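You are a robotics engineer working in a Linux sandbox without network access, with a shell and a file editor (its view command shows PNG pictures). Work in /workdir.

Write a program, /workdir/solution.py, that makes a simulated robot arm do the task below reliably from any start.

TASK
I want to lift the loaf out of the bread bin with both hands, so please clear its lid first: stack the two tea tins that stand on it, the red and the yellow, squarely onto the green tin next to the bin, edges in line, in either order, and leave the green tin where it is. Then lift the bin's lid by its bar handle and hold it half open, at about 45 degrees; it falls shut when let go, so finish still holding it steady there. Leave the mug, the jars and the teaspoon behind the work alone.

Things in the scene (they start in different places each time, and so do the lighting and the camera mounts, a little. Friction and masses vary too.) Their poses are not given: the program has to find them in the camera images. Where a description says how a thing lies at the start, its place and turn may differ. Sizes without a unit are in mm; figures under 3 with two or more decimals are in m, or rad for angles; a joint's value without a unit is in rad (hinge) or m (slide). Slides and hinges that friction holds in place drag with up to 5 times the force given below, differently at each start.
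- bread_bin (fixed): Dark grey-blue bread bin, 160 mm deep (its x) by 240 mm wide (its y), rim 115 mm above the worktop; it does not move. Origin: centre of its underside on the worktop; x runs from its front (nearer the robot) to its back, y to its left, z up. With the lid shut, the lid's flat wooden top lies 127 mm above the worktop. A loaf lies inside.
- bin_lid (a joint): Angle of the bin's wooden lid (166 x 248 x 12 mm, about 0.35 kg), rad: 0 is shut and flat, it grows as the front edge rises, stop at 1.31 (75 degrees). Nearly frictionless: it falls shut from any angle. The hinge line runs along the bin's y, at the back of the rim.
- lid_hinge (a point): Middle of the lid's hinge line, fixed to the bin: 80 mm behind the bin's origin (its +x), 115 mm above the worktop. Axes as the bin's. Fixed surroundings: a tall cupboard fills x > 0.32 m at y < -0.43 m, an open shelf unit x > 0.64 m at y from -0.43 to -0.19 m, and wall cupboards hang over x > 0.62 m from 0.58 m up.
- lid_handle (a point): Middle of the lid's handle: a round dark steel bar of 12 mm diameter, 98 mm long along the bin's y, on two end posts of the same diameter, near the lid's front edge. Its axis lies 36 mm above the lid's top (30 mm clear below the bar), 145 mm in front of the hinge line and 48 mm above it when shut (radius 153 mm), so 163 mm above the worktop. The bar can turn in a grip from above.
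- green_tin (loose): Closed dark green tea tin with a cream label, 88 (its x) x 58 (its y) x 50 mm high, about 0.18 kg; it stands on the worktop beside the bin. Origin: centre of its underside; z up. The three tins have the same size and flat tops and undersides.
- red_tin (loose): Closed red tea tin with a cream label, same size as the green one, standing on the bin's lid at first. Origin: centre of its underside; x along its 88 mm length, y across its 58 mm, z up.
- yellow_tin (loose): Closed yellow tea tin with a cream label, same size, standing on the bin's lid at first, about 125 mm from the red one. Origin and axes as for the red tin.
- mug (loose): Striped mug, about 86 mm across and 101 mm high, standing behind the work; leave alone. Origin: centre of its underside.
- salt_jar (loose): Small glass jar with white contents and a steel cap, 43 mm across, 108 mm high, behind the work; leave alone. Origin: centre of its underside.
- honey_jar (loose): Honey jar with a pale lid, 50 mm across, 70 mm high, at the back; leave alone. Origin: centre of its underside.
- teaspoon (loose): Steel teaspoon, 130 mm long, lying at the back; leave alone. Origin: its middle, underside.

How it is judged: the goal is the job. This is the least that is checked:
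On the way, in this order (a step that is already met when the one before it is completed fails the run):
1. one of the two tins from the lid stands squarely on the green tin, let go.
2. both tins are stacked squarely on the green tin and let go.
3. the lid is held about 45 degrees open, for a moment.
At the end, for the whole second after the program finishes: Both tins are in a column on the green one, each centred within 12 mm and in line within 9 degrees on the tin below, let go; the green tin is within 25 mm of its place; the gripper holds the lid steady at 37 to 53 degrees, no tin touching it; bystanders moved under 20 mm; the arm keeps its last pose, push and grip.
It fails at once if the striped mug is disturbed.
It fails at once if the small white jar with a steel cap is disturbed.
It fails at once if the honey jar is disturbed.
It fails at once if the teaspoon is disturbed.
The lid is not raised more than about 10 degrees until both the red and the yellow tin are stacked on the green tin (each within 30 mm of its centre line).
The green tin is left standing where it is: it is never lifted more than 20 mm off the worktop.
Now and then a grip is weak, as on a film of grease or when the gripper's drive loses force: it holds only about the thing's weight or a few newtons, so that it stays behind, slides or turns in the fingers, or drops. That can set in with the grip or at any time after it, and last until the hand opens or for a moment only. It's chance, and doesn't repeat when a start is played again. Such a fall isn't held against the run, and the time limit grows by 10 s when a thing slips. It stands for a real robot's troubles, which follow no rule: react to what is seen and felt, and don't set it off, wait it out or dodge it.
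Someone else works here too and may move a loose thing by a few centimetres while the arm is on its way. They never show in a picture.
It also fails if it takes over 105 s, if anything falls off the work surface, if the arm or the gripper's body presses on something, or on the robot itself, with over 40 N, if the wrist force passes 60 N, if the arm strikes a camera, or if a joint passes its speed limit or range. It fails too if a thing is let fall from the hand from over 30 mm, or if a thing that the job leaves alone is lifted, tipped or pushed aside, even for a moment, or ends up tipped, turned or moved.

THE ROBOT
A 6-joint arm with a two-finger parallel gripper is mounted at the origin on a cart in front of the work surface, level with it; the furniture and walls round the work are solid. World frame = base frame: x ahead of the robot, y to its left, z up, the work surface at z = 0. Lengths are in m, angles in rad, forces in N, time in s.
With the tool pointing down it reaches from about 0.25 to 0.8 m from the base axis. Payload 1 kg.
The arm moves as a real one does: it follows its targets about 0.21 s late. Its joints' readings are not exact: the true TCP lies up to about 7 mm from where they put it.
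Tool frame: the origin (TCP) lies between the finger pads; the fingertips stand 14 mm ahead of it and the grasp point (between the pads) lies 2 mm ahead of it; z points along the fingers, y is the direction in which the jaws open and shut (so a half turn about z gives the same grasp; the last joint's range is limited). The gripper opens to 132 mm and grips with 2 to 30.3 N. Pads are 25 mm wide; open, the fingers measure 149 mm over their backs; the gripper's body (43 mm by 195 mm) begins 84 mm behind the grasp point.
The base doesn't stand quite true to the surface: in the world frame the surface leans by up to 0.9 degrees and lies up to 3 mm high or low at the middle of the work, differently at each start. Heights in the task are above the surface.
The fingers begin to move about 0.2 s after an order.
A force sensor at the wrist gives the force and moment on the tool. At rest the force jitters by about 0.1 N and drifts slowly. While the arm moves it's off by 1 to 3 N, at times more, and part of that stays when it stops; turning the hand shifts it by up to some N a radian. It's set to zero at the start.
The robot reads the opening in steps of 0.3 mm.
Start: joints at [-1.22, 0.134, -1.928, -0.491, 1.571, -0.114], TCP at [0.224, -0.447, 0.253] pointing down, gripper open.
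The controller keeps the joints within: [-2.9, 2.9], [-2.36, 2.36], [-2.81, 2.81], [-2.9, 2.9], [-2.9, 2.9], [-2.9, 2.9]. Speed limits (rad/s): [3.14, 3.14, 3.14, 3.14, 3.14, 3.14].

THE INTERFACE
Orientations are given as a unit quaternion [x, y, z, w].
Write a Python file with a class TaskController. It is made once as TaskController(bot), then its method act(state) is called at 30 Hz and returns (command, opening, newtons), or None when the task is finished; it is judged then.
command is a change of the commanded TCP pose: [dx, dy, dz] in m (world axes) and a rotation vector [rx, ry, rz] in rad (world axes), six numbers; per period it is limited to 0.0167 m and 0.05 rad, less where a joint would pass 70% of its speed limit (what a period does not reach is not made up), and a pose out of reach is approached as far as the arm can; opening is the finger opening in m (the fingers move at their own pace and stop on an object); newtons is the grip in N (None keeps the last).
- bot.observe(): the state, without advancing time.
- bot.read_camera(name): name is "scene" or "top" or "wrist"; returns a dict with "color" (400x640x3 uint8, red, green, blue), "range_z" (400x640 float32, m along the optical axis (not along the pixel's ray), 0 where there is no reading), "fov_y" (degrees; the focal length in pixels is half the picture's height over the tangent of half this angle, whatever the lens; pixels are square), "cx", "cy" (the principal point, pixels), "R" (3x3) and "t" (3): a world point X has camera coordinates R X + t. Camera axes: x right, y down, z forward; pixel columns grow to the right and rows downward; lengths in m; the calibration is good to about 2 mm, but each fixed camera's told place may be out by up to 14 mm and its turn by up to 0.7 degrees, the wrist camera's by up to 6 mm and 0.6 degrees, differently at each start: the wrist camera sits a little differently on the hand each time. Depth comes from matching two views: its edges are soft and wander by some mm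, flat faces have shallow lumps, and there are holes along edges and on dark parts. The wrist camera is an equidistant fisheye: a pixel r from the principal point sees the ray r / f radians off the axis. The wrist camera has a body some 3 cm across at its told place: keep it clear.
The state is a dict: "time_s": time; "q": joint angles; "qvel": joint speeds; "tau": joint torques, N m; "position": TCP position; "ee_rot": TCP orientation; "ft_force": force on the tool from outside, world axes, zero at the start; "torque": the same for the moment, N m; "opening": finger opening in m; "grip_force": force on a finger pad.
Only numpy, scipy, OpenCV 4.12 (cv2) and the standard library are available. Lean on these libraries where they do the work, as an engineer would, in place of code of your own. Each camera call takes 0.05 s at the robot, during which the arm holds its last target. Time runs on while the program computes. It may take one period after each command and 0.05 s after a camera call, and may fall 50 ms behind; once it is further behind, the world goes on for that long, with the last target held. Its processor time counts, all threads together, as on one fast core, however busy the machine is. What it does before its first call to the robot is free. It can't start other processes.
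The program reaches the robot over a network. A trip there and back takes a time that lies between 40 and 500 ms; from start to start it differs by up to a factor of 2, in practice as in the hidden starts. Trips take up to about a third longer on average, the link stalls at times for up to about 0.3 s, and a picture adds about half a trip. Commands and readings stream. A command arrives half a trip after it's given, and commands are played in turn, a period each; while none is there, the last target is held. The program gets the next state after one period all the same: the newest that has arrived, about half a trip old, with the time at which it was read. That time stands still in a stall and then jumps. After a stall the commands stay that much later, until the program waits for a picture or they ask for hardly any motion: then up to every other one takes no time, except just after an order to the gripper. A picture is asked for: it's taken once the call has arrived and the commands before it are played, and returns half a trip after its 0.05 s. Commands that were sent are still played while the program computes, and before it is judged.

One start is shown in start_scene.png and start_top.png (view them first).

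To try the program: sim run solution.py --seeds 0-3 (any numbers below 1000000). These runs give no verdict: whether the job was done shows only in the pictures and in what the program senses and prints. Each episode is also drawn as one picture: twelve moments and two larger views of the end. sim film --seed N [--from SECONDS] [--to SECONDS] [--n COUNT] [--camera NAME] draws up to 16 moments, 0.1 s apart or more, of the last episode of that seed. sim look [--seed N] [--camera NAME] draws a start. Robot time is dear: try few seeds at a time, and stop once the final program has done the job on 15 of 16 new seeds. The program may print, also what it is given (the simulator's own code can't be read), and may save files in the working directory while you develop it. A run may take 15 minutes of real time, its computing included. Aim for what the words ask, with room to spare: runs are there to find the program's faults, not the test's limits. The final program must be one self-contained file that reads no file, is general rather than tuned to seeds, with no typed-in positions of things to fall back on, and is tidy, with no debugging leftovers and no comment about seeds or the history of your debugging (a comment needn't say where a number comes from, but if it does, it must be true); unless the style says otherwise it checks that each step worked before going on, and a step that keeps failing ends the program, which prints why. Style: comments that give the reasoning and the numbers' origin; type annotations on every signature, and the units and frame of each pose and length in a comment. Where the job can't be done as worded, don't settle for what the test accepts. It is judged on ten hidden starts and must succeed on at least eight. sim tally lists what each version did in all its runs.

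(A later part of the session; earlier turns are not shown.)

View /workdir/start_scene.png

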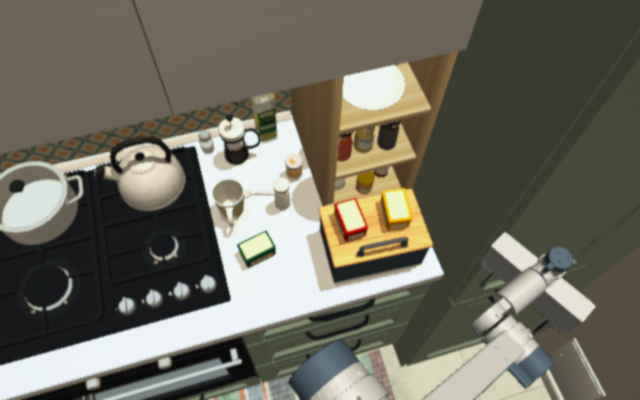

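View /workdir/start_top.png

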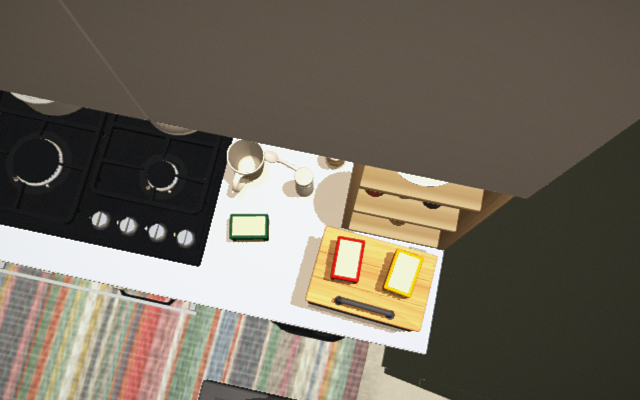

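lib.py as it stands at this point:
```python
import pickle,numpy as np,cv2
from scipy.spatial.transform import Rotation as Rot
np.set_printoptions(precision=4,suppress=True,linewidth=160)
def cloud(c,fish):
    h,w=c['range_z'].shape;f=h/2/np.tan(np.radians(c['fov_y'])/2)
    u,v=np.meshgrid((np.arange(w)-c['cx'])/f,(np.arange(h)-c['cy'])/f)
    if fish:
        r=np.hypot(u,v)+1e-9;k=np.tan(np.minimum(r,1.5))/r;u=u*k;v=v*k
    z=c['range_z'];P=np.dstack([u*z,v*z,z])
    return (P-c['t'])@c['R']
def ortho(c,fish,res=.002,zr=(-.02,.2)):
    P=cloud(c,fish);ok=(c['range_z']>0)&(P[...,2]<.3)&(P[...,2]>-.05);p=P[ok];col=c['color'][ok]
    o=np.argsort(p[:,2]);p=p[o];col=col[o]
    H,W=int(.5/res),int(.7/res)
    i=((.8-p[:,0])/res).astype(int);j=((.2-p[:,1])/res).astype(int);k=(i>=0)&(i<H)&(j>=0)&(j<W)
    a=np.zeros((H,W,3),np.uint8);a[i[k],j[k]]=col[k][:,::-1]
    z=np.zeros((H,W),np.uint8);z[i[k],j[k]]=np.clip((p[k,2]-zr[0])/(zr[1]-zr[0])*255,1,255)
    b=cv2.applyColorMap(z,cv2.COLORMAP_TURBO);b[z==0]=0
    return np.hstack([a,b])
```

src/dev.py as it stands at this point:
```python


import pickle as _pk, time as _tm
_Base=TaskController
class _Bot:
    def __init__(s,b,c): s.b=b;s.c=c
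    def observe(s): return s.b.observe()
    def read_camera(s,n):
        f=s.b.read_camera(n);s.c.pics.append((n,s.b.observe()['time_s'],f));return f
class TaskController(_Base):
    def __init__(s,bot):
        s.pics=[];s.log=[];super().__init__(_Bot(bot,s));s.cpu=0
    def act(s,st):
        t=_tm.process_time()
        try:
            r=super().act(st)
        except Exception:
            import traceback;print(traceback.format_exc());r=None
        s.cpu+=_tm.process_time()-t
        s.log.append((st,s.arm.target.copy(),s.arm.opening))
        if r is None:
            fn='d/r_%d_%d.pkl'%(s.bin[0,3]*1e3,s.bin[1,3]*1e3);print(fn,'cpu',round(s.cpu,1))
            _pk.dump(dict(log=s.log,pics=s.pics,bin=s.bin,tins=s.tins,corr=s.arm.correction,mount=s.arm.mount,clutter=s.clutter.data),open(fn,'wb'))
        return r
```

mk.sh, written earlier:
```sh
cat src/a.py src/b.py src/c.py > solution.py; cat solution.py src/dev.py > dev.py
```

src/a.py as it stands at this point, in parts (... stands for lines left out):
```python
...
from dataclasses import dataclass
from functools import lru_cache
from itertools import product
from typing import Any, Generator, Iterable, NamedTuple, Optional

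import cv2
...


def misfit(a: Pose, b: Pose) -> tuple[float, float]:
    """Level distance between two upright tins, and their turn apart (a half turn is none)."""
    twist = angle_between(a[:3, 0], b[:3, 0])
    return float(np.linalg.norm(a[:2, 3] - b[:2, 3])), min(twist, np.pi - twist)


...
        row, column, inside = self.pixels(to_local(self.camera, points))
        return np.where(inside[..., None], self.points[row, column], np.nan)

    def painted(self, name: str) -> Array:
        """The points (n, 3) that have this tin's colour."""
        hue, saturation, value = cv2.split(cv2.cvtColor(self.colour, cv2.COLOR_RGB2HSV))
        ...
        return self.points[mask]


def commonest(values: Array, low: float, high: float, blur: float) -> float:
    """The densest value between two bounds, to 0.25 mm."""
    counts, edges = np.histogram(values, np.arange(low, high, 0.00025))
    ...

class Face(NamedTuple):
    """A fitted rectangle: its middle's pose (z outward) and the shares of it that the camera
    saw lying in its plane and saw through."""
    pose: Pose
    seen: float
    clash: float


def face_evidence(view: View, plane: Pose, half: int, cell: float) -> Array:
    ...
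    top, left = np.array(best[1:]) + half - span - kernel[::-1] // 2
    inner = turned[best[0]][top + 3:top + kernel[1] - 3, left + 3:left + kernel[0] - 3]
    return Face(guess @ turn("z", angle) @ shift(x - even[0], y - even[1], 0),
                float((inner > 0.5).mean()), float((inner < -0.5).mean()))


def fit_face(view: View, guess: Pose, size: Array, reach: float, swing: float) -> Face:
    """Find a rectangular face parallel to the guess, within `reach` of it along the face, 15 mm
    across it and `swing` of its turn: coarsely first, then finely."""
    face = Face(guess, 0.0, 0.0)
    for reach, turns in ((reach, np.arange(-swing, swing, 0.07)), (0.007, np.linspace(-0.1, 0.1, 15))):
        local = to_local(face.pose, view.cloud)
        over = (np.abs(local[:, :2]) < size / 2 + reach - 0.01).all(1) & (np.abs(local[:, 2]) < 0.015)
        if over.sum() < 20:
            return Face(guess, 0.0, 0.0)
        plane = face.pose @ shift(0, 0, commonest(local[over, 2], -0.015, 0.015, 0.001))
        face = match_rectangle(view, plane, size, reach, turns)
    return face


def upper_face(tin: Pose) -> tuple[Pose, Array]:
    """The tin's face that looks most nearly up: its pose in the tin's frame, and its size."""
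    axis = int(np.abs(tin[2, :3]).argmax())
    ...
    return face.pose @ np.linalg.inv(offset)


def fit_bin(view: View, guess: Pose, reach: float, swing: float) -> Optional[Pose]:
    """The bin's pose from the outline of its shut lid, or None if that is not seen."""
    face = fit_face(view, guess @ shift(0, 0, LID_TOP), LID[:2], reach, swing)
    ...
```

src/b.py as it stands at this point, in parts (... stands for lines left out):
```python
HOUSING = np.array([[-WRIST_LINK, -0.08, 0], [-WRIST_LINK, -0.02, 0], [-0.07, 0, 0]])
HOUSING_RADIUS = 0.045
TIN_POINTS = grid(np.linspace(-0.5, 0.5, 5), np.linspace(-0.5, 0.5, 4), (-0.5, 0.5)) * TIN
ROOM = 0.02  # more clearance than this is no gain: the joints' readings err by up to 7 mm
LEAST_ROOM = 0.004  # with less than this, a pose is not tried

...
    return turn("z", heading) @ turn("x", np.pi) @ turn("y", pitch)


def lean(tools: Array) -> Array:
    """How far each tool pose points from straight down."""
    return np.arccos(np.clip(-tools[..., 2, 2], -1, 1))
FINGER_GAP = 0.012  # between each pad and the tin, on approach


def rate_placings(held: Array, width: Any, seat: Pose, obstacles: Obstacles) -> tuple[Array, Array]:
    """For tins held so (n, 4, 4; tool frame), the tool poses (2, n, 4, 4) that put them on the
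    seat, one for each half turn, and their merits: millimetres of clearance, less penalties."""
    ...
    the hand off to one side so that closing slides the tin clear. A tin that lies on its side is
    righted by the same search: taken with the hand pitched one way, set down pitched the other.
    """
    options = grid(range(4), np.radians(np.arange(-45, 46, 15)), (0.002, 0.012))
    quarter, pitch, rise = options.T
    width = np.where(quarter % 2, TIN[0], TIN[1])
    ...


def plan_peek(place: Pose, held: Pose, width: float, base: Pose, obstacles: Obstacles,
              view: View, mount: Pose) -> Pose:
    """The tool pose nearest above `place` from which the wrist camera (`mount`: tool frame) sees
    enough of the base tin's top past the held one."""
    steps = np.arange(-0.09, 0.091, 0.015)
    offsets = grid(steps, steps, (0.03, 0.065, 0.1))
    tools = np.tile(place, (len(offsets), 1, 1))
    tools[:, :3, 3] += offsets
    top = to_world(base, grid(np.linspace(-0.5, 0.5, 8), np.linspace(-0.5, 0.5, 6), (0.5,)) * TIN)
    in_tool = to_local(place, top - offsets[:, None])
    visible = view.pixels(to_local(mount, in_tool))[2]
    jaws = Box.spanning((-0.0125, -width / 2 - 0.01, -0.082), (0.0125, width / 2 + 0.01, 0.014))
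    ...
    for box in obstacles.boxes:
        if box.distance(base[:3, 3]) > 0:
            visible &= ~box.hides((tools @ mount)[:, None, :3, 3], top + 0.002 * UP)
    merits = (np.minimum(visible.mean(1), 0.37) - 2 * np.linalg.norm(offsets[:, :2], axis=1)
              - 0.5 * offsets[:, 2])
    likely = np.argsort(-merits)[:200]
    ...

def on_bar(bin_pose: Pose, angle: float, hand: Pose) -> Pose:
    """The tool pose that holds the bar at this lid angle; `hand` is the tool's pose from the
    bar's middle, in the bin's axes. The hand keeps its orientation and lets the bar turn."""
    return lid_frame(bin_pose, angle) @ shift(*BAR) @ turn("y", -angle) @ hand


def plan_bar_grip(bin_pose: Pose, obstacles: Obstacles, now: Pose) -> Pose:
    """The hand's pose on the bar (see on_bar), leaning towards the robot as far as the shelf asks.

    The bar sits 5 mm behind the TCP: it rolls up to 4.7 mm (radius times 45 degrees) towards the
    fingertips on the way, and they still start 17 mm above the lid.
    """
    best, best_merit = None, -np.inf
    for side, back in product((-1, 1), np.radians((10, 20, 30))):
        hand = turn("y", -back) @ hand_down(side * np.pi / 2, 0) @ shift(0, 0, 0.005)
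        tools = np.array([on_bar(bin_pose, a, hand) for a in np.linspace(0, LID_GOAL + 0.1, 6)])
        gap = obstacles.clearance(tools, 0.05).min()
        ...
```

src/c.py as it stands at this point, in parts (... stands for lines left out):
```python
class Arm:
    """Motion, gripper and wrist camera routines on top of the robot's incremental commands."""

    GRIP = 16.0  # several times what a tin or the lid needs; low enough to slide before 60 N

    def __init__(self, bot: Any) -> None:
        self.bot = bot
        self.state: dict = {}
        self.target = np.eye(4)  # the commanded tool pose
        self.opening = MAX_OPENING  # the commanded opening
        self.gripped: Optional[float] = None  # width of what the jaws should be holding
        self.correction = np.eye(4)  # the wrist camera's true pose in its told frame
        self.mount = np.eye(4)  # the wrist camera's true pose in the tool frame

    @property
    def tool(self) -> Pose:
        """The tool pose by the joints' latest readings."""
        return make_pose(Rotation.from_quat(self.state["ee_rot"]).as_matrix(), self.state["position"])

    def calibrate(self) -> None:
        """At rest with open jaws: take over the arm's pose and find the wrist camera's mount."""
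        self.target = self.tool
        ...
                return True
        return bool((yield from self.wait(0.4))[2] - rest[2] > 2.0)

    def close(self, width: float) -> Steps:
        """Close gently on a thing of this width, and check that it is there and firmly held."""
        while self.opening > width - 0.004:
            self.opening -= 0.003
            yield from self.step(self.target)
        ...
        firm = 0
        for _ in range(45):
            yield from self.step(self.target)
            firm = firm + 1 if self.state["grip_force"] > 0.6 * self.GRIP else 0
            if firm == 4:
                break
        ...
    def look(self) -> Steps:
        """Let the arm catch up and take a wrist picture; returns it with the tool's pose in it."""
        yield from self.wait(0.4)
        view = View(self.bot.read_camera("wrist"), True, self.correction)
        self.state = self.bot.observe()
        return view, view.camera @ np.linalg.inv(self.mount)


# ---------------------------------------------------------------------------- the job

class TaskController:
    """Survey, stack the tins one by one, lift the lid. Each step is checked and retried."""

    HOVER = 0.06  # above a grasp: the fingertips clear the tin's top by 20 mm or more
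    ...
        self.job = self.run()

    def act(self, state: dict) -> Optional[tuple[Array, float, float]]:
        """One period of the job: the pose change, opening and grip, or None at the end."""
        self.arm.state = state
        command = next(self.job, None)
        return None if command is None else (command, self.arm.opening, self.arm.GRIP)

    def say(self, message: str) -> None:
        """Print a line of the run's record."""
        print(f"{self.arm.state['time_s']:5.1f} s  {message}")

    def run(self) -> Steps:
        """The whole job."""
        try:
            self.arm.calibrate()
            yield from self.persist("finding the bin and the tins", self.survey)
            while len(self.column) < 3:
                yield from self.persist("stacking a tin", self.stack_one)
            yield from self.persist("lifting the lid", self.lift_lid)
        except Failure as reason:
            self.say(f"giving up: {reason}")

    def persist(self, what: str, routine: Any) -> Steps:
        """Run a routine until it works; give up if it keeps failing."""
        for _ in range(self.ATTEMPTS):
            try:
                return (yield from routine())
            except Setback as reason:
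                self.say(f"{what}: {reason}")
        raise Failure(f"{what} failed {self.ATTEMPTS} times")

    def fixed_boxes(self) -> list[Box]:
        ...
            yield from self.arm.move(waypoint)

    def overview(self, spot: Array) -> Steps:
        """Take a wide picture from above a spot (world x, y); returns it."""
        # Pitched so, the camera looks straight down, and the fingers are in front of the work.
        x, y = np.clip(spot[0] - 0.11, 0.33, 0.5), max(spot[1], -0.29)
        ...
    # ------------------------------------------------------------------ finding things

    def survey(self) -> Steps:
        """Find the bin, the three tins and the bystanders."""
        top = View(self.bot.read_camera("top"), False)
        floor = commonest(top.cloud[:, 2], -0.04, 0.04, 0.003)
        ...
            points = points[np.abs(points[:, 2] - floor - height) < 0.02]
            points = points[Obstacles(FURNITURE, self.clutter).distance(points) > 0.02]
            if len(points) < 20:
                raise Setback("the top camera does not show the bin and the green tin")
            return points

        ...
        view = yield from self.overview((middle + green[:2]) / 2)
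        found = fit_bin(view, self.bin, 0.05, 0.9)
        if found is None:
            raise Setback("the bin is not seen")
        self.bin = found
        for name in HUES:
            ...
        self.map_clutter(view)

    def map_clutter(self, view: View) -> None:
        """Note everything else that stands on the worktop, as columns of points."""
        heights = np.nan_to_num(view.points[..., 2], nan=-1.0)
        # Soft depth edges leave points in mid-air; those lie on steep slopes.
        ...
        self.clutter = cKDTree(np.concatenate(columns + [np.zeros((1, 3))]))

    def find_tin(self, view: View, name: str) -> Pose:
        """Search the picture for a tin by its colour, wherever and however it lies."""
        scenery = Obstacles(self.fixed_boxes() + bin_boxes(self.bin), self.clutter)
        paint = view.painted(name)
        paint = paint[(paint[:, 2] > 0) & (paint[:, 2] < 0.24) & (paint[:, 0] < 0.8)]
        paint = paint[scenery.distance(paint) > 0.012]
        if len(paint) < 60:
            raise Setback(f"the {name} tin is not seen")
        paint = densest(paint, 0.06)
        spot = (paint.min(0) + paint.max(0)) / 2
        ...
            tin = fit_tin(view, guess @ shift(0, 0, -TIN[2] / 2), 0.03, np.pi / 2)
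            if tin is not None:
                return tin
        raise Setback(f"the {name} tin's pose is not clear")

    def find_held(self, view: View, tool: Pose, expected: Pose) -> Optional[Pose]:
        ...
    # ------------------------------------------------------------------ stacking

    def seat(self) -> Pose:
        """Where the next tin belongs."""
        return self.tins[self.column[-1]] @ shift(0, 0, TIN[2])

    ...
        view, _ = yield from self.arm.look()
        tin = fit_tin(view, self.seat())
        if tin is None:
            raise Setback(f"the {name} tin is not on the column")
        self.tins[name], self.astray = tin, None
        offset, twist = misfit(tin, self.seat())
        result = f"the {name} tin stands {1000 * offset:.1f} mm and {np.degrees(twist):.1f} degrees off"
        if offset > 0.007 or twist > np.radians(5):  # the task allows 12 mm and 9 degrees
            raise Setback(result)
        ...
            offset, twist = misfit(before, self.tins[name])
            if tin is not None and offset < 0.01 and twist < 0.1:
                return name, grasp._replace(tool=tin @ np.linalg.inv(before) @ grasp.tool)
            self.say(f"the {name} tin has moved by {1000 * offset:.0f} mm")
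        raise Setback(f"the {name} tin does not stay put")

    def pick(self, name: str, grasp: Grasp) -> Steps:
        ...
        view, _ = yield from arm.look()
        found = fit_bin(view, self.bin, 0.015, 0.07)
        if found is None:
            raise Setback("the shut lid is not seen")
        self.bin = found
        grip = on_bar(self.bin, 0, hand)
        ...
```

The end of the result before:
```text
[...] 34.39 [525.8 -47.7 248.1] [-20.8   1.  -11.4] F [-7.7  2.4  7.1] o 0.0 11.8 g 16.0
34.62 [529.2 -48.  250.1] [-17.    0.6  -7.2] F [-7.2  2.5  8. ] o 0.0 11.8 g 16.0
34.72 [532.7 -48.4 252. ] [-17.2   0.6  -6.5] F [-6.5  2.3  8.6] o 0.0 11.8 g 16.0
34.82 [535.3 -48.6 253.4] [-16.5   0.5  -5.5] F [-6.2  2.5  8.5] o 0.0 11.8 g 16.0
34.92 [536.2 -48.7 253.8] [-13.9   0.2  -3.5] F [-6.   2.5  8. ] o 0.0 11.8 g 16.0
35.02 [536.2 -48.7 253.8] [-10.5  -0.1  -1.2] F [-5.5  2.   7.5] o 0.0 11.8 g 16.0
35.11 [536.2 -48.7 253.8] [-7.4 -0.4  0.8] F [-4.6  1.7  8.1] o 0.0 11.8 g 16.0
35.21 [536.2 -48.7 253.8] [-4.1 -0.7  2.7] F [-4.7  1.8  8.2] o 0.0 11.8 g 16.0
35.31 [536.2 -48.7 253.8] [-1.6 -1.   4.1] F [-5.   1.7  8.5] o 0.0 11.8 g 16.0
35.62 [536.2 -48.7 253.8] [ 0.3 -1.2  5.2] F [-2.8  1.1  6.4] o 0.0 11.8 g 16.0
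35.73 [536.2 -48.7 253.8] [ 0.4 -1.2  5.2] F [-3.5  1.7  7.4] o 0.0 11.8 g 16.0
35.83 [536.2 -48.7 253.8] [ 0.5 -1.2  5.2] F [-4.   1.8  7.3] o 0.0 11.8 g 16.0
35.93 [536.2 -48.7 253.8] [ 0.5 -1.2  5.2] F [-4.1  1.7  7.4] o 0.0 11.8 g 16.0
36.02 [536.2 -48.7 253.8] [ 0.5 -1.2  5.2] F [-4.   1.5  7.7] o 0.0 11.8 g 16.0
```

```bash
cd /workdir; python3 -c "
from lib import *
log,pics=pickle.load(open('d/p1_0.pkl','rb'))
a=pics[4]['wrist']['color'][180:380,120:320];b=pics[2]['wrist']['color'][110:310,20:220]
d=pickle.load(open('d/r_514_-285.pkl','rb'))
w=[f['color'] for n,t,f in d['pics'] if n=='wrist'];print(len(w))
top=np.hstack([cv2.resize(x,(960,960),interpolation=cv2.INTER_CUBIC)[100:900] for x in(a,b)])
w=[cv2.resize(x,(480,300)) for x in (w[1:4]+w[5:9]+w[10:]+w)[:12]]
cv2.imwrite('m.png',np.vstack([top]+[np.hstack(w[i:i+4]) for i in(0,4,8)])[...,::-1])"
```

View /workdir/m.png

```text
14
```

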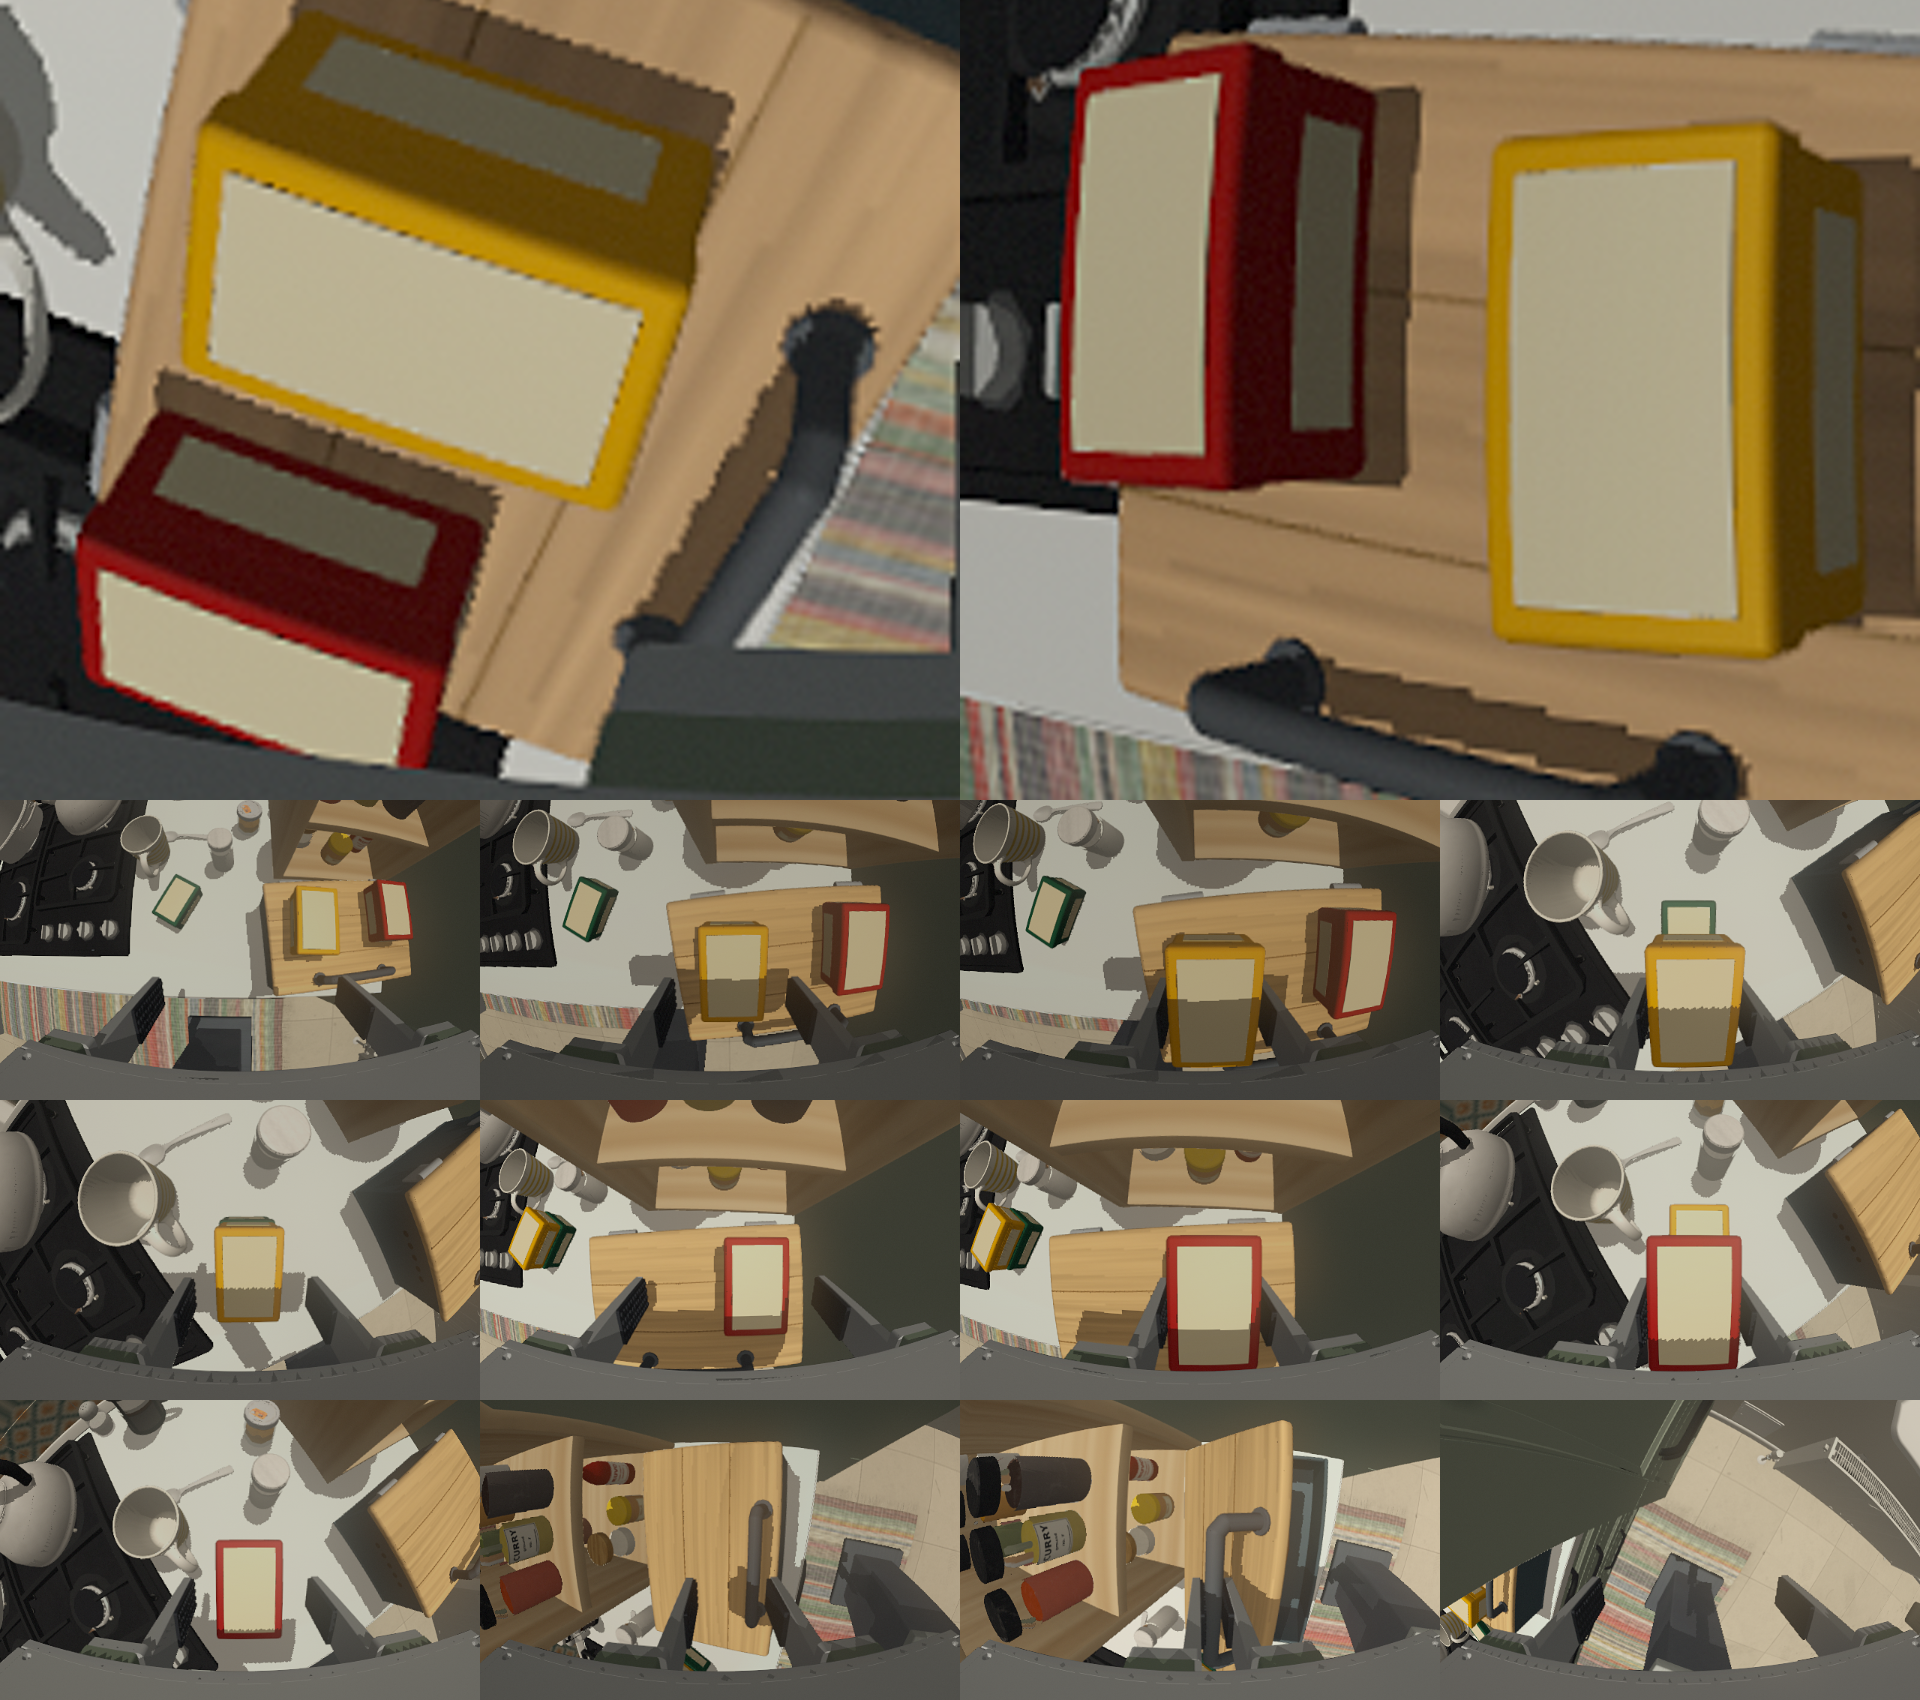

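```bash
cd /workdir; python3 - <<'E'
import re
def sub(path,pairs):
    s=open(path).read()
    for a,b in pairs:
        assert s.count(a)==1,(path,a,s.count(a))
        s=s.replace(a,b)
    open(path,'w').write(s)
s=open('src/a.py').read()
old_painted=s[s.index('    def painted('):s.index('def commonest')]
old_upper=s[s.index('def upper_face'):s.index('def fit_bin')]
sub('src/a.py',[
("from typing import Any, Generator,","from typing import Any, Callable, Generator,"),
('''    """Level distance between two upright tins, and their turn apart (a half turn is none)."""
    twist = angle_between(a[:3, 0], b[:3, 0])
''','''    """Level distance between two tin poses, and their turn apart (a half turn is none)."""
    twist = float(Rotation.from_matrix(a[:3, :3].T @ b[:3, :3]).magnitude())
'''),
(old_painted,'''    def paint(self, name: str) -> Array:
        """Mask of the pixels that have this tin's colour and a depth reading."""
        hue, saturation, value = cv2.split(cv2.cvtColor(self.colour, cv2.COLOR_RGB2HSV))
        middle, width = HUES[name]
        least = 45 if name == "green" else 120  # the cream labels are a pale yellow
        return ((np.abs((hue.astype(int) - middle + 90) % 180 - 90) <= width)
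                & (saturation > least) & (value > 15) & np.isfinite(self.points[..., 0]))


'''),
('''    saw lying in its plane and saw through."""
    pose: Pose
    seen: float
    clash: float
''','''    saw lying in its plane and saw through, and its net area of evidence (m^2)."""
    pose: Pose
    seen: float = 0.0
    clash: float = 0.0
    support: float = 0.0
'''),
("float((inner < -0.5).mean()))","float((inner < -0.5).mean()),\n                float(scores[best] * size.prod()))"),
("    face = Face(guess, 0.0, 0.0)\n","    face = Face(guess)\n"),
("            return Face(guess, 0.0, 0.0)\n","            return Face(guess)\n"),
(old_upper,'''def facing(tin: Pose, direction: Array) -> tuple[Pose, Array]:
    """The tin's face that looks largest from a world direction: its pose in the tin's frame,
    and its size."""
    towards = direction @ tin[:3, :3]
    axis = int(np.argmax(np.abs(towards) / TIN))
    others = [i for i in range(3) if i != axis]
    z, x = np.eye(3)[axis] * np.sign(towards[axis]), np.eye(3)[others[0]]
    return make_pose(np.column_stack([x, np.cross(z, x), z]), z * TIN[axis] / 2), TIN[others]


def fit_tin(view: View, guess: Pose, least_seen: float = 0.5) -> Optional[Pose]:
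    """The pose of a tin that rests as guessed, give or take a slide of 5 cm and a turn of
    40 degrees; None if the picture shows none there."""
    offset, size = facing(guess, UP)
    face = fit_face(view, guess @ offset, size, 0.05, 0.7)
    if face.seen < least_seen or face.clash > 0.04:
        return None
    return face.pose @ np.linalg.inv(offset)


def fit_any_tin(view: View, paint: Array, plane: Pose) -> Optional[Pose]:
    """The pose of a tin with any of its faces in this plane; `paint` is its colour mask."""
    faces = [fit_face(view, plane, np.delete(TIN, axis), 0.025, np.pi / 2) for axis in range(3)]
    axis = int(np.argmax([face.support for face in faces]))
    face = faces[axis]
    if face.seen < 0.5 or face.clash > 0.06:
        return None
    tin = face.pose @ shift(0, 0, -TIN[axis] / 2)
    if axis == 2:
        return tin
    # It has fallen over. The labels on its sides sit low, so more paint shows towards its top.
    spots = grid(np.linspace(-0.015, 0.015, 9), np.linspace(-0.021, 0.021, 22), (0,))
    painted = paint[view.pixels(to_local(view.camera, to_world(face.pose, spots)))[:2]]
    z = tin[:3, 1] * (1 if spots[painted, 1].sum() >= 0 else -1)
    x = tin[:3, 0] if axis == 1 else tin[:3, 2]
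    return make_pose(np.column_stack([x, np.cross(z, x), z]), tin[:3, 3])


def fit_held_tin(view: View, tool: Pose, expected: Pose, width: float) -> Optional[Pose]:
    """The tool-frame pose of a tin held about as expected; it may have slid or turned between
    the pads. None if it is not seen there."""
    guess = tool @ expected
    offset, size = facing(guess, view.camera[:3, 3] - guess[:3, 3])
    local = to_local(guess @ offset, view.cloud)
    between = np.abs(to_local(tool, view.cloud)[:, 1]) < width / 2 - 0.005
    near = (np.abs(local[:, :2]) < size / 2).all(1) & (np.abs(local[:, 2] + 0.01) < 0.03)
    plane = fit_plane(view.cloud[between & near], (guess @ offset)[:3, 2], 0.75)
    if plane is None:
        return None
    middle, normal = plane
    tipped = aligned(guess @ offset, normal)
    face = fit_face(view, tipped @ shift(0, 0, to_local(tipped, middle)[2]), size, 0.03, 0.07)
    if face.seen < 0.4 or face.clash > 0.06:
        return None
    return np.linalg.inv(tool) @ face.pose @ np.linalg.inv(offset)


def fit_lid_angle(view: View, bin_pose: Pose, expected: float) -> Optional[float]:
    """The lid's angle from the plane of its top, or None if it is not about as expected."""
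    lid = lid_frame(bin_pose, expected)
    local = to_local(lid, view.cloud) - (-0.08, 0, LID[2])
    plane = fit_plane(view.cloud[(np.abs(local) < (0.05, 0.11, 0.025)).all(1)], lid[:3, 2], 0.4)
    if plane is None:
        return None
    normal = plane[1] @ bin_pose[:3, :3]
    return float(np.arctan2(normal[0], normal[2]))


'''),
])
sub('src/b.py',[
("np.radians(np.arange(-45, 46, 15))","np.radians(np.arange(-60, 61, 7.5))"),
('''              view: View, mount: Pose) -> Pose:''','''              view: View, mount: Pose, wide: bool) -> Pose:'''),
('''    enough of the base tin's top past the held one."""''','''    the base tin's top past the held one: one end of it, or all of it and its surroundings."""'''),
('''    top = to_world(base, grid(np.linspace(-0.5, 0.5, 8), np.linspace(-0.5, 0.5, 6), (0.5,)) * TIN)
''','''    half, enough = (0.9, 1.0) if wide else (0.5, 0.37)
    top = to_world(base, grid(np.linspace(-half, half, 8), np.linspace(-half, half, 6), (0.5,)) * TIN)
'''),
("visible.mean(1), 0.37)","visible.mean(1), enough)"),
('''    bar's middle, in the bin's axes. The hand keeps its orientation and lets the bar turn."""
    return lid_frame(bin_pose, angle) @ shift(*BAR) @ turn("y", -angle) @ hand
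''','''    bar's middle, in the bin's axes. The hand keeps its orientation, so the bar rolls on the pad
    that bears the lid's weight, towards the fingertips; the hand makes way for that."""
    rolled = shift(0, 0, -angle * BAR_WIDTH / 2)
    return lid_frame(bin_pose, angle) @ shift(*BAR) @ turn("y", -angle) @ hand @ rolled
'''),
('''    The bar sits 5 mm behind the TCP: it rolls up to 4.7 mm (radius times 45 degrees) towards the
    fingertips on the way, and they still start 17 mm above the lid.''','''    The bar starts 6 mm behind the TCP: it rolls 4.7 mm (its radius times 45 degrees) on the way,
    and the fingertips still start some 15 mm above the lid.'''),
("shift(0, 0, 0.005)","shift(0, 0, 0.006)"),
('''def lean(tools''','''def backed(tool: Pose, distance: float) -> Pose:
    """The tool pose drawn back as nearly upward as it can without moving along the jaws' axis."""
    direction = UP - tool[2, 1] * tool[:3, 1]
    return shift(*direction * distance / np.linalg.norm(direction)) @ tool


def lean(tools'''),
('''def to_world_dummy''' if False else '''ROOM = 0.02 ''','''ROOM = 0.02 '''),
('''def rate_placings(''','''def underside(tin: Pose) -> float:
    """World height of a tin's lowest corner."""
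    return float(to_world(tin, TIN_POINTS)[:, 2].min())


def has_slipped(held: Pose, before: Pose) -> bool:
    """Whether a tin (tool frame) has slid or turned between the pads by more than the measuring
    error."""
    return (np.linalg.norm((held - before)[[0, 2], 3]) > 0.007
            or angle_between(held[:3, 2], before[:3, 2]) > 0.1)


def rate_placings('''),
])
s=open('src/c.py').read()
head=s[:s.index('# ---------------------------------------------------------------------------- the job')]
open('src/c.py','w').write(head)
sub('src/c.py',[
('''    GRIP = 16.0  # several times what a tin or the lid needs; low enough to slide before 60 N

''',''),
('''        self.gripped: Optional[float] = None ''','''        self.grip = 10.0  # the commanded force on a pad
        self.gripped: Optional[float] = None '''),
('''        self.mount = np.eye(4)  # the wrist camera's true pose in the tool frame
''','''        self.mount = np.eye(4)  # the wrist camera's true pose in the tool frame
        self.view: Optional[View] = None  # the latest wrist picture
'''),
('''    def calibrate(''','''    @property
    def firm(self) -> bool:
        """Whether the pads press about as hard as they were told to."""
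        return self.state["grip_force"] > 0.6 * self.grip

    def calibrate('''),
('''    def close(self, width: float) -> Steps:
        """Close gently on a thing of this width, and check that it is there and firmly held."""
''','''    def close(self, width: float, grip: float) -> Steps:
        """Close gently on a thing of this width, and check that it is there and firmly held."""
        self.grip = grip
'''),
('''firm + 1 if self.state["grip_force"] > 0.6 * self.GRIP else 0''','firm + 1 if self.firm else 0'),
('''        view = View(self.bot.read_camera("wrist"), True, self.correction)
        self.state = self.bot.observe()
        return view, view.camera @ np.linalg.inv(self.mount)
''','''        self.view = View(self.bot.read_camera("wrist"), True, self.correction)
        self.state = self.bot.observe()
        return self.view, self.view.camera @ np.linalg.inv(self.mount)
'''),
('''    def close(self''','''    def comply(self, path: Iterable[Pose], rest: Array, give: Array) -> Steps:
        """Follow a path, one pose per period, giving way to any force well beyond `rest`.

        `give` (world frame) is how far the hand has given way so far, and is updated in place.
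        The arm is stiff (some 25 N/mm) and answers late, so it may only creep, or it would swing.
        """
        for pose in path:
            push = self.state["ft_force"] - rest
            size = np.linalg.norm(push) + 1e-9
            give += push / size * np.clip(0.00008 * (size - 5), 0, 0.0012) * PERIOD
            yield from self.step(shift(*give) @ pose)

    def close(self'''),
])
E
cat > src/d.py <<'E'
# ---------------------------------------------------------------------------- the job

@dataclass
class Load:
    """The tin in the hand."""
    name: str
    held: Pose  # its pose in the tool frame
    width: float  # between the jaws
    source: Pose  # where it was lifted from


class TaskController:
    """Survey, stack the tins one by one, lift the lid. Each step is checked and retried."""

    ATTEMPTS = 6  # for the survey, for each tin and for the lid
    HOVER = 0.06  # above a grip: the fingertips then clear a standing tin by 20 mm or more
    TEST_LIFT = 0.022  # shows whether a tin comes along; a fall from there does no harm
    # Both grips bear several times the 2 N asked of them, yet give way below the wrist's 60 N.
    TIN_GRIP, BAR_GRIP = 16.0, 9.0

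    def __init__(self, bot: Any) -> None:
        self.bot = bot
        self.arm = Arm(bot)
        self.bin = np.eye(4)
        self.tins: dict[str, Pose] = {}  # as last seen at rest
        self.column = ["green"]  # the tins known to stand squarely, from the bottom up
        self.load: Optional[Load] = None  # set until the tin is seen at rest again
        self.clutter = cKDTree(np.zeros((1, 3)))  # only the robot's base, until the survey
        self.job = self.run()

    def act(self, state: dict) -> Optional[tuple[Array, float, float]]:
        """One period of the job: the pose change, opening and grip, or None at the end."""
        self.arm.state = state
        command = next(self.job, None)
        return None if command is None else (command, self.arm.opening, self.arm.grip)

    def say(self, message: str) -> None:
        """Print a line of the run's record."""
        print(f"{self.arm.state['time_s']:5.1f} s  {message}")

    def run(self) -> Steps:
        """The whole job."""
        try:
            self.arm.calibrate()
            yield from self.persist("finding the bin and the tins", self.survey)
            while len(self.column) < 3:
                yield from self.persist("stacking a tin", self.stack_one)
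            yield from self.persist("lifting the lid", self.lift_lid)
        except Failure as reason:
            self.say(f"giving up: {reason}")

    def persist(self, what: str, routine: Callable[[], Steps]) -> Steps:
        """Run a routine until it works; give up if it keeps failing."""
        for _ in range(self.ATTEMPTS):
            try:
                return (yield from routine())
            except Setback as reason:
                self.say(f"{what}: {reason}")
        raise Failure(f"{what} failed {self.ATTEMPTS} times")

    def fixed_boxes(self) -> list[Box]:
        """The furniture, and worktop and cart as one slab level with the bin's underside."""
        return FURNITURE + [Box.spanning((-0.5, -1.5, -1.0), (1.5, 1.5, self.bin[2, 3]))]

    def tin_boxes(self, without: Optional[str] = None) -> list[Box]:
        """The tins where they were last seen, but for one."""
        return [Box(pose, TIN) for name, pose in self.tins.items() if name != without]

    def obstacles(self, without: Optional[str] = None) -> Obstacles:
        """Everything known to be in the way while the lid is shut, but for one tin."""
        return Obstacles(self.fixed_boxes() + bin_boxes(self.bin) + self.tin_boxes(without), self.clutter)

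    def travel(self, goal: Pose) -> Steps:
        """Go to the goal by a clear route, with the load if there is one."""
        arm = self.arm
        name, held = (self.load.name, self.load.held) if arm.gripped else (None, None)
        opening = arm.gripped or max(arm.opening, arm.state["opening"])
        for waypoint in plan_route(arm.target, goal, self.obstacles(name), opening, held):
            yield from arm.move(waypoint)

    # ------------------------------------------------------------------ finding things

    def overview(self, spot: Array) -> Steps:
        """Take a wide picture from above a spot (world x, y); returns it."""
        # Pitched so, the camera looks straight down, and the fingers are in front of the work.
        x, y = np.clip(spot[0] - 0.11, 0.33, 0.5), max(spot[1], -0.29)
        self.arm.opening = MAX_OPENING
        yield from self.travel(shift(x, y, 0.3) @ hand_down(0, 0.3))
        return (yield from self.arm.look())[0]

    def survey(self) -> Steps:
        """Find the bin, the three tins and the bystanders."""
        top = View(self.bot.read_camera("top"), False)
        worktop = commonest(top.cloud[:, 2], -0.04, 0.04, 0.003)

        def level(points: Array, height: float) -> Array:
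            points = points[np.abs(points[:, 2] - worktop - height) < 0.02]
            points = points[Obstacles(FURNITURE, self.clutter).distance(points) > 0.025]
            if len(points) < 20:
                raise Setback("the top camera does not show the bin and the green tin")
            return points

        lid = densest(level(top.cloud, LID_TOP), 0.16)[:, :2].astype(np.float32)
        middle = np.array(cv2.minAreaRect(lid)[0])
        green = densest(level(top.points[top.paint("green")], TIN[2]), 0.06).mean(0)
        self.bin = shift(*middle, 0)
        # From between the two, the camera sees past the bin's edge down to the green tin.
        view = yield from self.overview((middle + green[:2]) / 2)
        found = fit_bin(view, self.bin, 0.05, 0.9)
        if found is None:
            raise Setback("the bin is not seen")
        self.bin = found
        for name in HUES:
            self.tins[name] = self.find_tin(view, name)
        self.map_clutter(view)

    def map_clutter(self, view: View) -> None:
        """Note everything else that stands on the worktop, as columns of points."""
        heights = np.nan_to_num(view.points[..., 2], nan=-1.0)
        # Soft depth edges leave points in mid-air; those lie on steep slopes.
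        smooth = cv2.morphologyEx(heights, cv2.MORPH_GRADIENT, np.ones((3, 3))) < 0.012
        points = view.points[smooth & (heights > self.bin[2, 3] + 0.012) & (heights < 0.22)]
        points = np.unique(np.round(points[points[:, 0] > 0.35] / 0.006), axis=0) * 0.006
        known = Obstacles(FURNITURE + bin_boxes(self.bin) + self.tin_boxes(), self.clutter)
        points = points[known.distance(points) > 0.02]
        columns = [points * (1, 1, share) for share in (1, 0.75, 0.5, 0.25)]
        self.clutter = cKDTree(np.concatenate(columns + [self.clutter.data]))

    def find_tin(self, view: View, name: str) -> Pose:
        """Search the picture for a tin by its colour, wherever and however it lies."""
        # The wooden lid can look yellow and the cupboard is green: known solids are ruled out.
        scenery = Obstacles(self.fixed_boxes() + bin_boxes(self.bin), self.clutter)
        paint = view.paint(name)
        points = view.points[paint]
        points = points[(points[:, 2] < 0.24) & (points[:, 0] < 0.8)]
        points = points[scenery.distance(points) > 0.018]
        if len(points) < 60:
            raise Setback(f"the {name} tin is not seen")
        spot = np.percentile(densest(points, 0.07), (2, 98), axis=0).mean(0)
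        near = view.cloud[np.linalg.norm(view.cloud - spot, axis=1) < 0.045]
        plane = fit_plane(near[scenery.distance(near) > 0.012], UP, 0.85)
        if plane is not None:
            middle, normal = plane
            level = angle_between(normal, UP) < 0.07  # within the plane fit's error
            tin = fit_any_tin(view, paint, shift(*middle) if level else aligned(shift(*middle), normal))
            if tin is not None:
                return tin
        raise Setback(f"the {name} tin's pose is not clear")

    def refind_tin(self, view: View, name: str, least_seen: float = 0.5) -> bool:
        """Update a tin's pose from a picture; returns whether it is still about where it was."""
        before = self.tins[name]
        tin = fit_tin(view, before, least_seen)
        self.tins[name] = self.find_tin(view, name) if tin is None else tin
        offset, twist = misfit(before, self.tins[name])
        if tin is not None and offset < 0.009 and twist < 0.1:
            return True
        self.say(f"the {name} tin has moved by {1000 * offset:.0f} mm")
        return False

    def recover(self) -> Steps:
        """After a fall, find the tin again and see whether it has upset the column."""
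        name, fell_at = self.load.name, self.arm.state["position"][:2]
        self.tins.pop(name, None)
        yield from self.arm.move(backed(self.arm.target, max(0.25 - self.arm.target[2, 3], 0)))
        column = self.seat()[:2, 3]
        between = (column + self.bin[:2, 3]) / 2
        for spot in (between, fell_at, column + (column - between) / 2):
            view = yield from self.overview(spot)
            try:
                self.tins[name] = self.find_tin(view, name)
                break
            except Setback as reason:
                self.say(str(reason))
        else:
            raise Setback(f"the {name} tin is lost")
        top = self.column[-1]
        if not self.lies_on(name, top):
            self.refind_tin(view, top, 0.3)
            if top != "green" and not self.stands_squarely(top, self.column[-2]):
                self.say(f"the {top} tin has been knocked out of line")
                self.column.pop()
        self.load = None

    # ------------------------------------------------------------------ stacking

    def seat(self) -> Pose:
        """Where the next tin belongs."""
        return self.tins[self.column[-1]] @ shift(0, 0, TIN[2])

    def lies_on(self, upper: str, lower: str) -> bool:
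        """Whether one tin rests on another, wholly or with one edge."""
        gap = self.tins[upper][:3, 3] - self.tins[lower][:3, 3]
        return bool(np.linalg.norm(gap[:2]) < 0.08 and 0.012 < gap[2] < 0.08)

    def stands_squarely(self, upper: str, lower: str) -> bool:
        """Whether one tin stands on another well within the task's 12 mm and 9 degrees."""
        offset, twist = misfit(self.tins[upper], self.tins[lower])
        rise = self.tins[upper][2, 3] - self.tins[lower][2, 3]
        return offset < 0.007 and twist < np.radians(5) and abs(rise - TIN[2]) < 0.007

    def stack_one(self) -> Steps:
        """Put one more tin on the column, from whatever state the last attempt left."""
        if self.load is not None and self.arm.gripped is None:
            yield from self.recover()
        if self.load is None:
            name, grasp = yield from self.approach()
            if self.stands_squarely(name, self.column[-1]):  # it has fallen into place
                return self.accept(name)
            yield from self.pick(name, grasp)
        name = self.load.name
        yield from self.line_up()
        goal = self.placing(self.seat())
        yield from self.set_down(goal)
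        view, _ = yield from self.arm.look()
        tin = fit_tin(view, self.seat())
        if tin is None:
            raise Setback(f"the {name} tin is not on the column")
        self.tins[name], self.load = tin, None
        self.accept(name)

    def accept(self, name: str) -> None:
        """Count a tin as part of the column, if it stands squarely."""
        offset, twist = misfit(self.tins[name], self.seat())
        result = f"the {name} tin stands {1000 * offset:.1f} mm and {np.degrees(twist):.1f} degrees off"
        if not self.stands_squarely(name, self.column[-1]):
            raise Setback(result)
        self.say(result)
        self.column.append(name)

    def approach(self) -> Steps:
        """Choose a tin and hover over it until a fresh picture confirms where it is; returns its
        name and the grasp."""
        loose = [name for name in self.tins if name not in self.column]
        loose = [n for n in loose if not any(self.lies_on(other, n) for other in loose)]
        loose = [n for n in loose if self.lies_on(n, self.column[-1])] or loose
        for _ in range(4):
            plans = {n: plan_grasp(self.tins[n], self.seat(), self.obstacles(n)) for n in loose}
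            plans = {n: grasp for n, grasp in plans.items() if grasp is not None}
            if not plans:
                raise Failure(f"no room for the hand to stack the {' or '.join(loose)} tin")
            name = max(plans, key=lambda n: plans[n].merit)
            grasp, before, loose = plans[name], self.tins[name], [name]
            self.arm.opening = grasp.opening
            yield from self.travel(self.hover(grasp.tool, before))
            view, _ = yield from self.arm.look()
            if self.refind_tin(view, name):
                return name, grasp._replace(tool=self.tins[name] @ np.linalg.inv(before) @ grasp.tool)
        raise Setback(f"the {name} tin does not stay put")

    def hover(self, tool: Pose, tin: Pose) -> Pose:
        """The tool pose drawn back clear of a tin; further if that is on end or aslant."""
        return backed(tool, self.HOVER + tin[2, 3] - underside(tin) - TIN[2] / 2)

    def pick(self, name: str, grasp: Grasp) -> Steps:
        """Take the tin, lift it a little and see that it has come along."""
        arm, tin = self.arm, self.tins[name]
        hover = self.hover(grasp.tool, tin)
        try:
            yield from arm.move(raised(hover, -0.008))
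            yield from arm.move(grasp.tool, speed=0.1, limit=10)
            yield from arm.wait(0.1)
            yield from arm.close(grasp.width, self.TIN_GRIP)
            yield from arm.move(raised(grasp.tool, self.TEST_LIFT), speed=0.1)
            view, tool = yield from arm.look()
            held = fit_held_tin(view, tool, grasp.held, grasp.width)
            if held is None or has_slipped(held, grasp.held) or not arm.firm:
                # Back down by as much as the tin has risen, so that it is not let fall.
                risen = self.TEST_LIFT if held is None else underside(tool @ held) - underside(tin)
                yield from arm.move(raised(arm.target, -np.clip(risen, 0, self.TEST_LIFT)), speed=0.05)
                yield from arm.wait(0.2)
                raise Setback(f"the {name} tin is not held properly")
        except Setback:
            yield from arm.open(grasp.opening)
            yield from arm.move(hover)
            raise
        self.load = Load(name, held, grasp.width, grasp.tool @ grasp.held)

    def placing(self, seat: Pose) -> Optional[Pose]:
        """The tool pose that sets the load on the seat, or None if there is no room for the hand."""
        load = self.load
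        tools, merits = rate_placings(load.held[None], load.width, seat, self.obstacles(load.name))
        swing = np.abs(heading(tools[:, 0]) - heading(self.arm.target[None]))
        return tools[np.nanargmax(merits[:, 0] - swing), 0] if merits.max() > -3 else None

    def line_up(self) -> Steps:
        """Carry the load to the column, and measure both in one picture."""
        arm, load, base = self.arm, self.load, self.column[-1]
        wide = False
        for _ in range(5):
            goal = self.placing(self.seat())
            if goal is None:
                yield from self.set_down(load.source @ np.linalg.inv(load.held))
                raise Setback("no room to stack the tin as it is held, so it is put back")
            yield from self.travel(plan_peek(goal, load.held, load.width, self.tins[base],
                                             self.obstacles(load.name), arm.view, arm.mount, wide))
            view, tool = yield from arm.look()
            held = fit_held_tin(view, tool, load.held, load.width)
            if held is None:
                raise Setback(f"the {load.name} tin is not seen between the fingers")
            if has_slipped(held, load.held):
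                self.say(f"the {load.name} tin has shifted in the fingers")
            load.held = held
            if not wide and fit_tin(view, self.tins[base], 0.15) is None:
                wide = True  # it may have been moved into the load's shadow
            elif self.refind_tin(view, base, 0.15) and self.placing(self.seat()) is not None:
                return
            else:
                wide = False
        raise Setback(f"the {base} tin does not stay put")

    def set_down(self, goal: Pose) -> Steps:
        """Lower the load until it is borne, at about this tool pose; let go and draw back."""
        arm, load = self.arm, self.load
        resting = goal @ load.held
        yield from self.travel(raised(goal, 0.025))
        yield from arm.move(raised(goal, 0.004), speed=0.06, limit=10)
        if not (yield from arm.touch_down(0.009)):
            # A weak grip lets the tin slide up without a felt push: then it is at its height.
            view, tool = yield from arm.look()
            held = fit_held_tin(view, tool, load.held, load.width)
            if held is not None and underside(tool @ held) < underside(resting) - 0.004:
                yield from arm.move(raised(goal, 0.03), speed=0.1)
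                raise Setback(f"nothing bears the {load.name} tin")
        yield from arm.open(load.width + 2 * FINGER_GAP)
        yield from arm.move(self.hover(arm.target, resting), speed=0.2)

    # ------------------------------------------------------------------ the lid

    def lift_lid(self) -> Steps:
        """Take the bar, swing the lid up along its arc, and check its angle and the hold."""
        arm = self.arm
        hand = plan_bar_grip(self.bin, Obstacles(self.fixed_boxes() + self.tin_boxes(), self.clutter),
                             arm.target)
        arm.opening = 0.05
        yield from self.travel(raised(on_bar(self.bin, 0, hand), self.HOVER))
        view, _ = yield from arm.look()
        found = fit_bin(view, self.bin, 0.015, 0.07)
        if found is None:
            raise Setback("the shut lid is not seen")
        self.bin = found
        give = np.zeros(3)

        def swing(start: float, end: float, rest: Array) -> Steps:
            angles = start + (end - start) * eased(abs(end - start) / 0.22)
            angles = np.r_[np.full(15, start), angles, np.full(20, end)]  # time to ease the strain
            yield from arm.comply((on_bar(self.bin, a, hand) for a in angles), rest, give)

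        try:
            yield from arm.move(on_bar(self.bin, 0, hand) @ shift(0, 0, -0.035))
            yield from arm.move(on_bar(self.bin, 0, hand), speed=0.08, limit=10)
            rest = yield from arm.settle()
            yield from arm.close(BAR_WIDTH, self.BAR_GRIP)
            yield from swing(0, LID_GOAL, rest)
            view, _ = yield from arm.look()
            angle = fit_lid_angle(view, self.bin, LID_GOAL)
            yield from arm.wait(0.3)
            if (angle is None or abs(angle - LID_GOAL) > np.radians(5) or not arm.firm
                    or abs(arm.state["opening"] - BAR_WIDTH) > 0.004):
                yield from swing(LID_GOAL, 0, rest)  # put it down gently before taking a new grip
                raise Setback("the lid is not held properly")
        except Setback:
            yield from arm.open(0.04)
            yield from arm.move(arm.target @ shift(0, 0, -0.045), speed=0.15)
            raise
        self.say(f"done: the lid is held at {np.degrees(angle):.1f} degrees")
E
sed -i 's#src/c.py#src/c.py src/d.py#' mk.sh; sh mk.sh; sim run dev.py --seeds 0,3-5 2>&1 || true
```

```text
seed 0: ran (38.94 s, 0.71 s of it while the program computed)
  peaks (forces smoothed over 0.04 s; joint_speed as a share of its limit): {'wrist_N': 21.97, 'joint_speed': 0.48}
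  printed:
     14.7 s  the yellow tin stands 0.9 mm and 0.1 degrees off
     27.3 s  the red tin stands 1.4 mm and 0.6 degrees off
     37.5 s  done: the lid is held at 45.4 degrees
    d/r_524_-47.pkl cpu 1.1
seed 3: ran (40.65 s, 0.7 s of it while the program computed)
  peaks (forces smoothed over 0.04 s; joint_speed as a share of its limit): {'wrist_N': 20.99, 'joint_speed': 0.54}
  printed:
     16.4 s  the red tin stands 1.3 mm and 0.3 degrees off
     28.6 s  the yellow tin stands 1.5 mm and 0.3 degrees off
     39.2 s  done: the lid is held at 44.8 degrees
    d/r_507_-34.pkl cpu 1.1
seed 4: ran (44.96 s, 0.72 s of it while the program computed)
  peaks (forces smoothed over 0.04 s; joint_speed as a share of its limit): {'wrist_N': 16.45, 'joint_speed': 0.47}
  printed:
     16.2 s  the red tin stands 1.1 mm and 0.3 degrees off
     33.0 s  the yellow tin stands 1.7 mm and 0.5 degrees off
     43.6 s  done: the lid is held at 45.7 degrees
    d/r_517_-45.pkl cpu 1.1
seed 5: ran (46.06 s, 0.69 s of it while the program computed)
  peaks (forces smoothed over 0.04 s; joint_speed as a share of its limit): {'wrist_N': 18.46, 'joint_speed': 0.38}
  printed:
     15.8 s  the red tin stands 2.3 mm and 0.1 degrees off
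     22.7 s  stacking a tin: the yellow tin is not held properly
     33.9 s  the yellow tin stands 2.3 mm and 0.1 degrees off
     44.6 s  done: the lid is held at 45.0 degrees
    d/r_504_-177.pkl cpu 1.2
seed 0 drawn, picture: /workdir/pics/film_14_0.png
seed 3 drawn, picture: /workdir/pics/film_14_3.png
seed 4 drawn, picture: /workdir/pics/film_14_4.png
seed 5 drawn, picture: /workdir/pics/film_14_5.png
4 run
```

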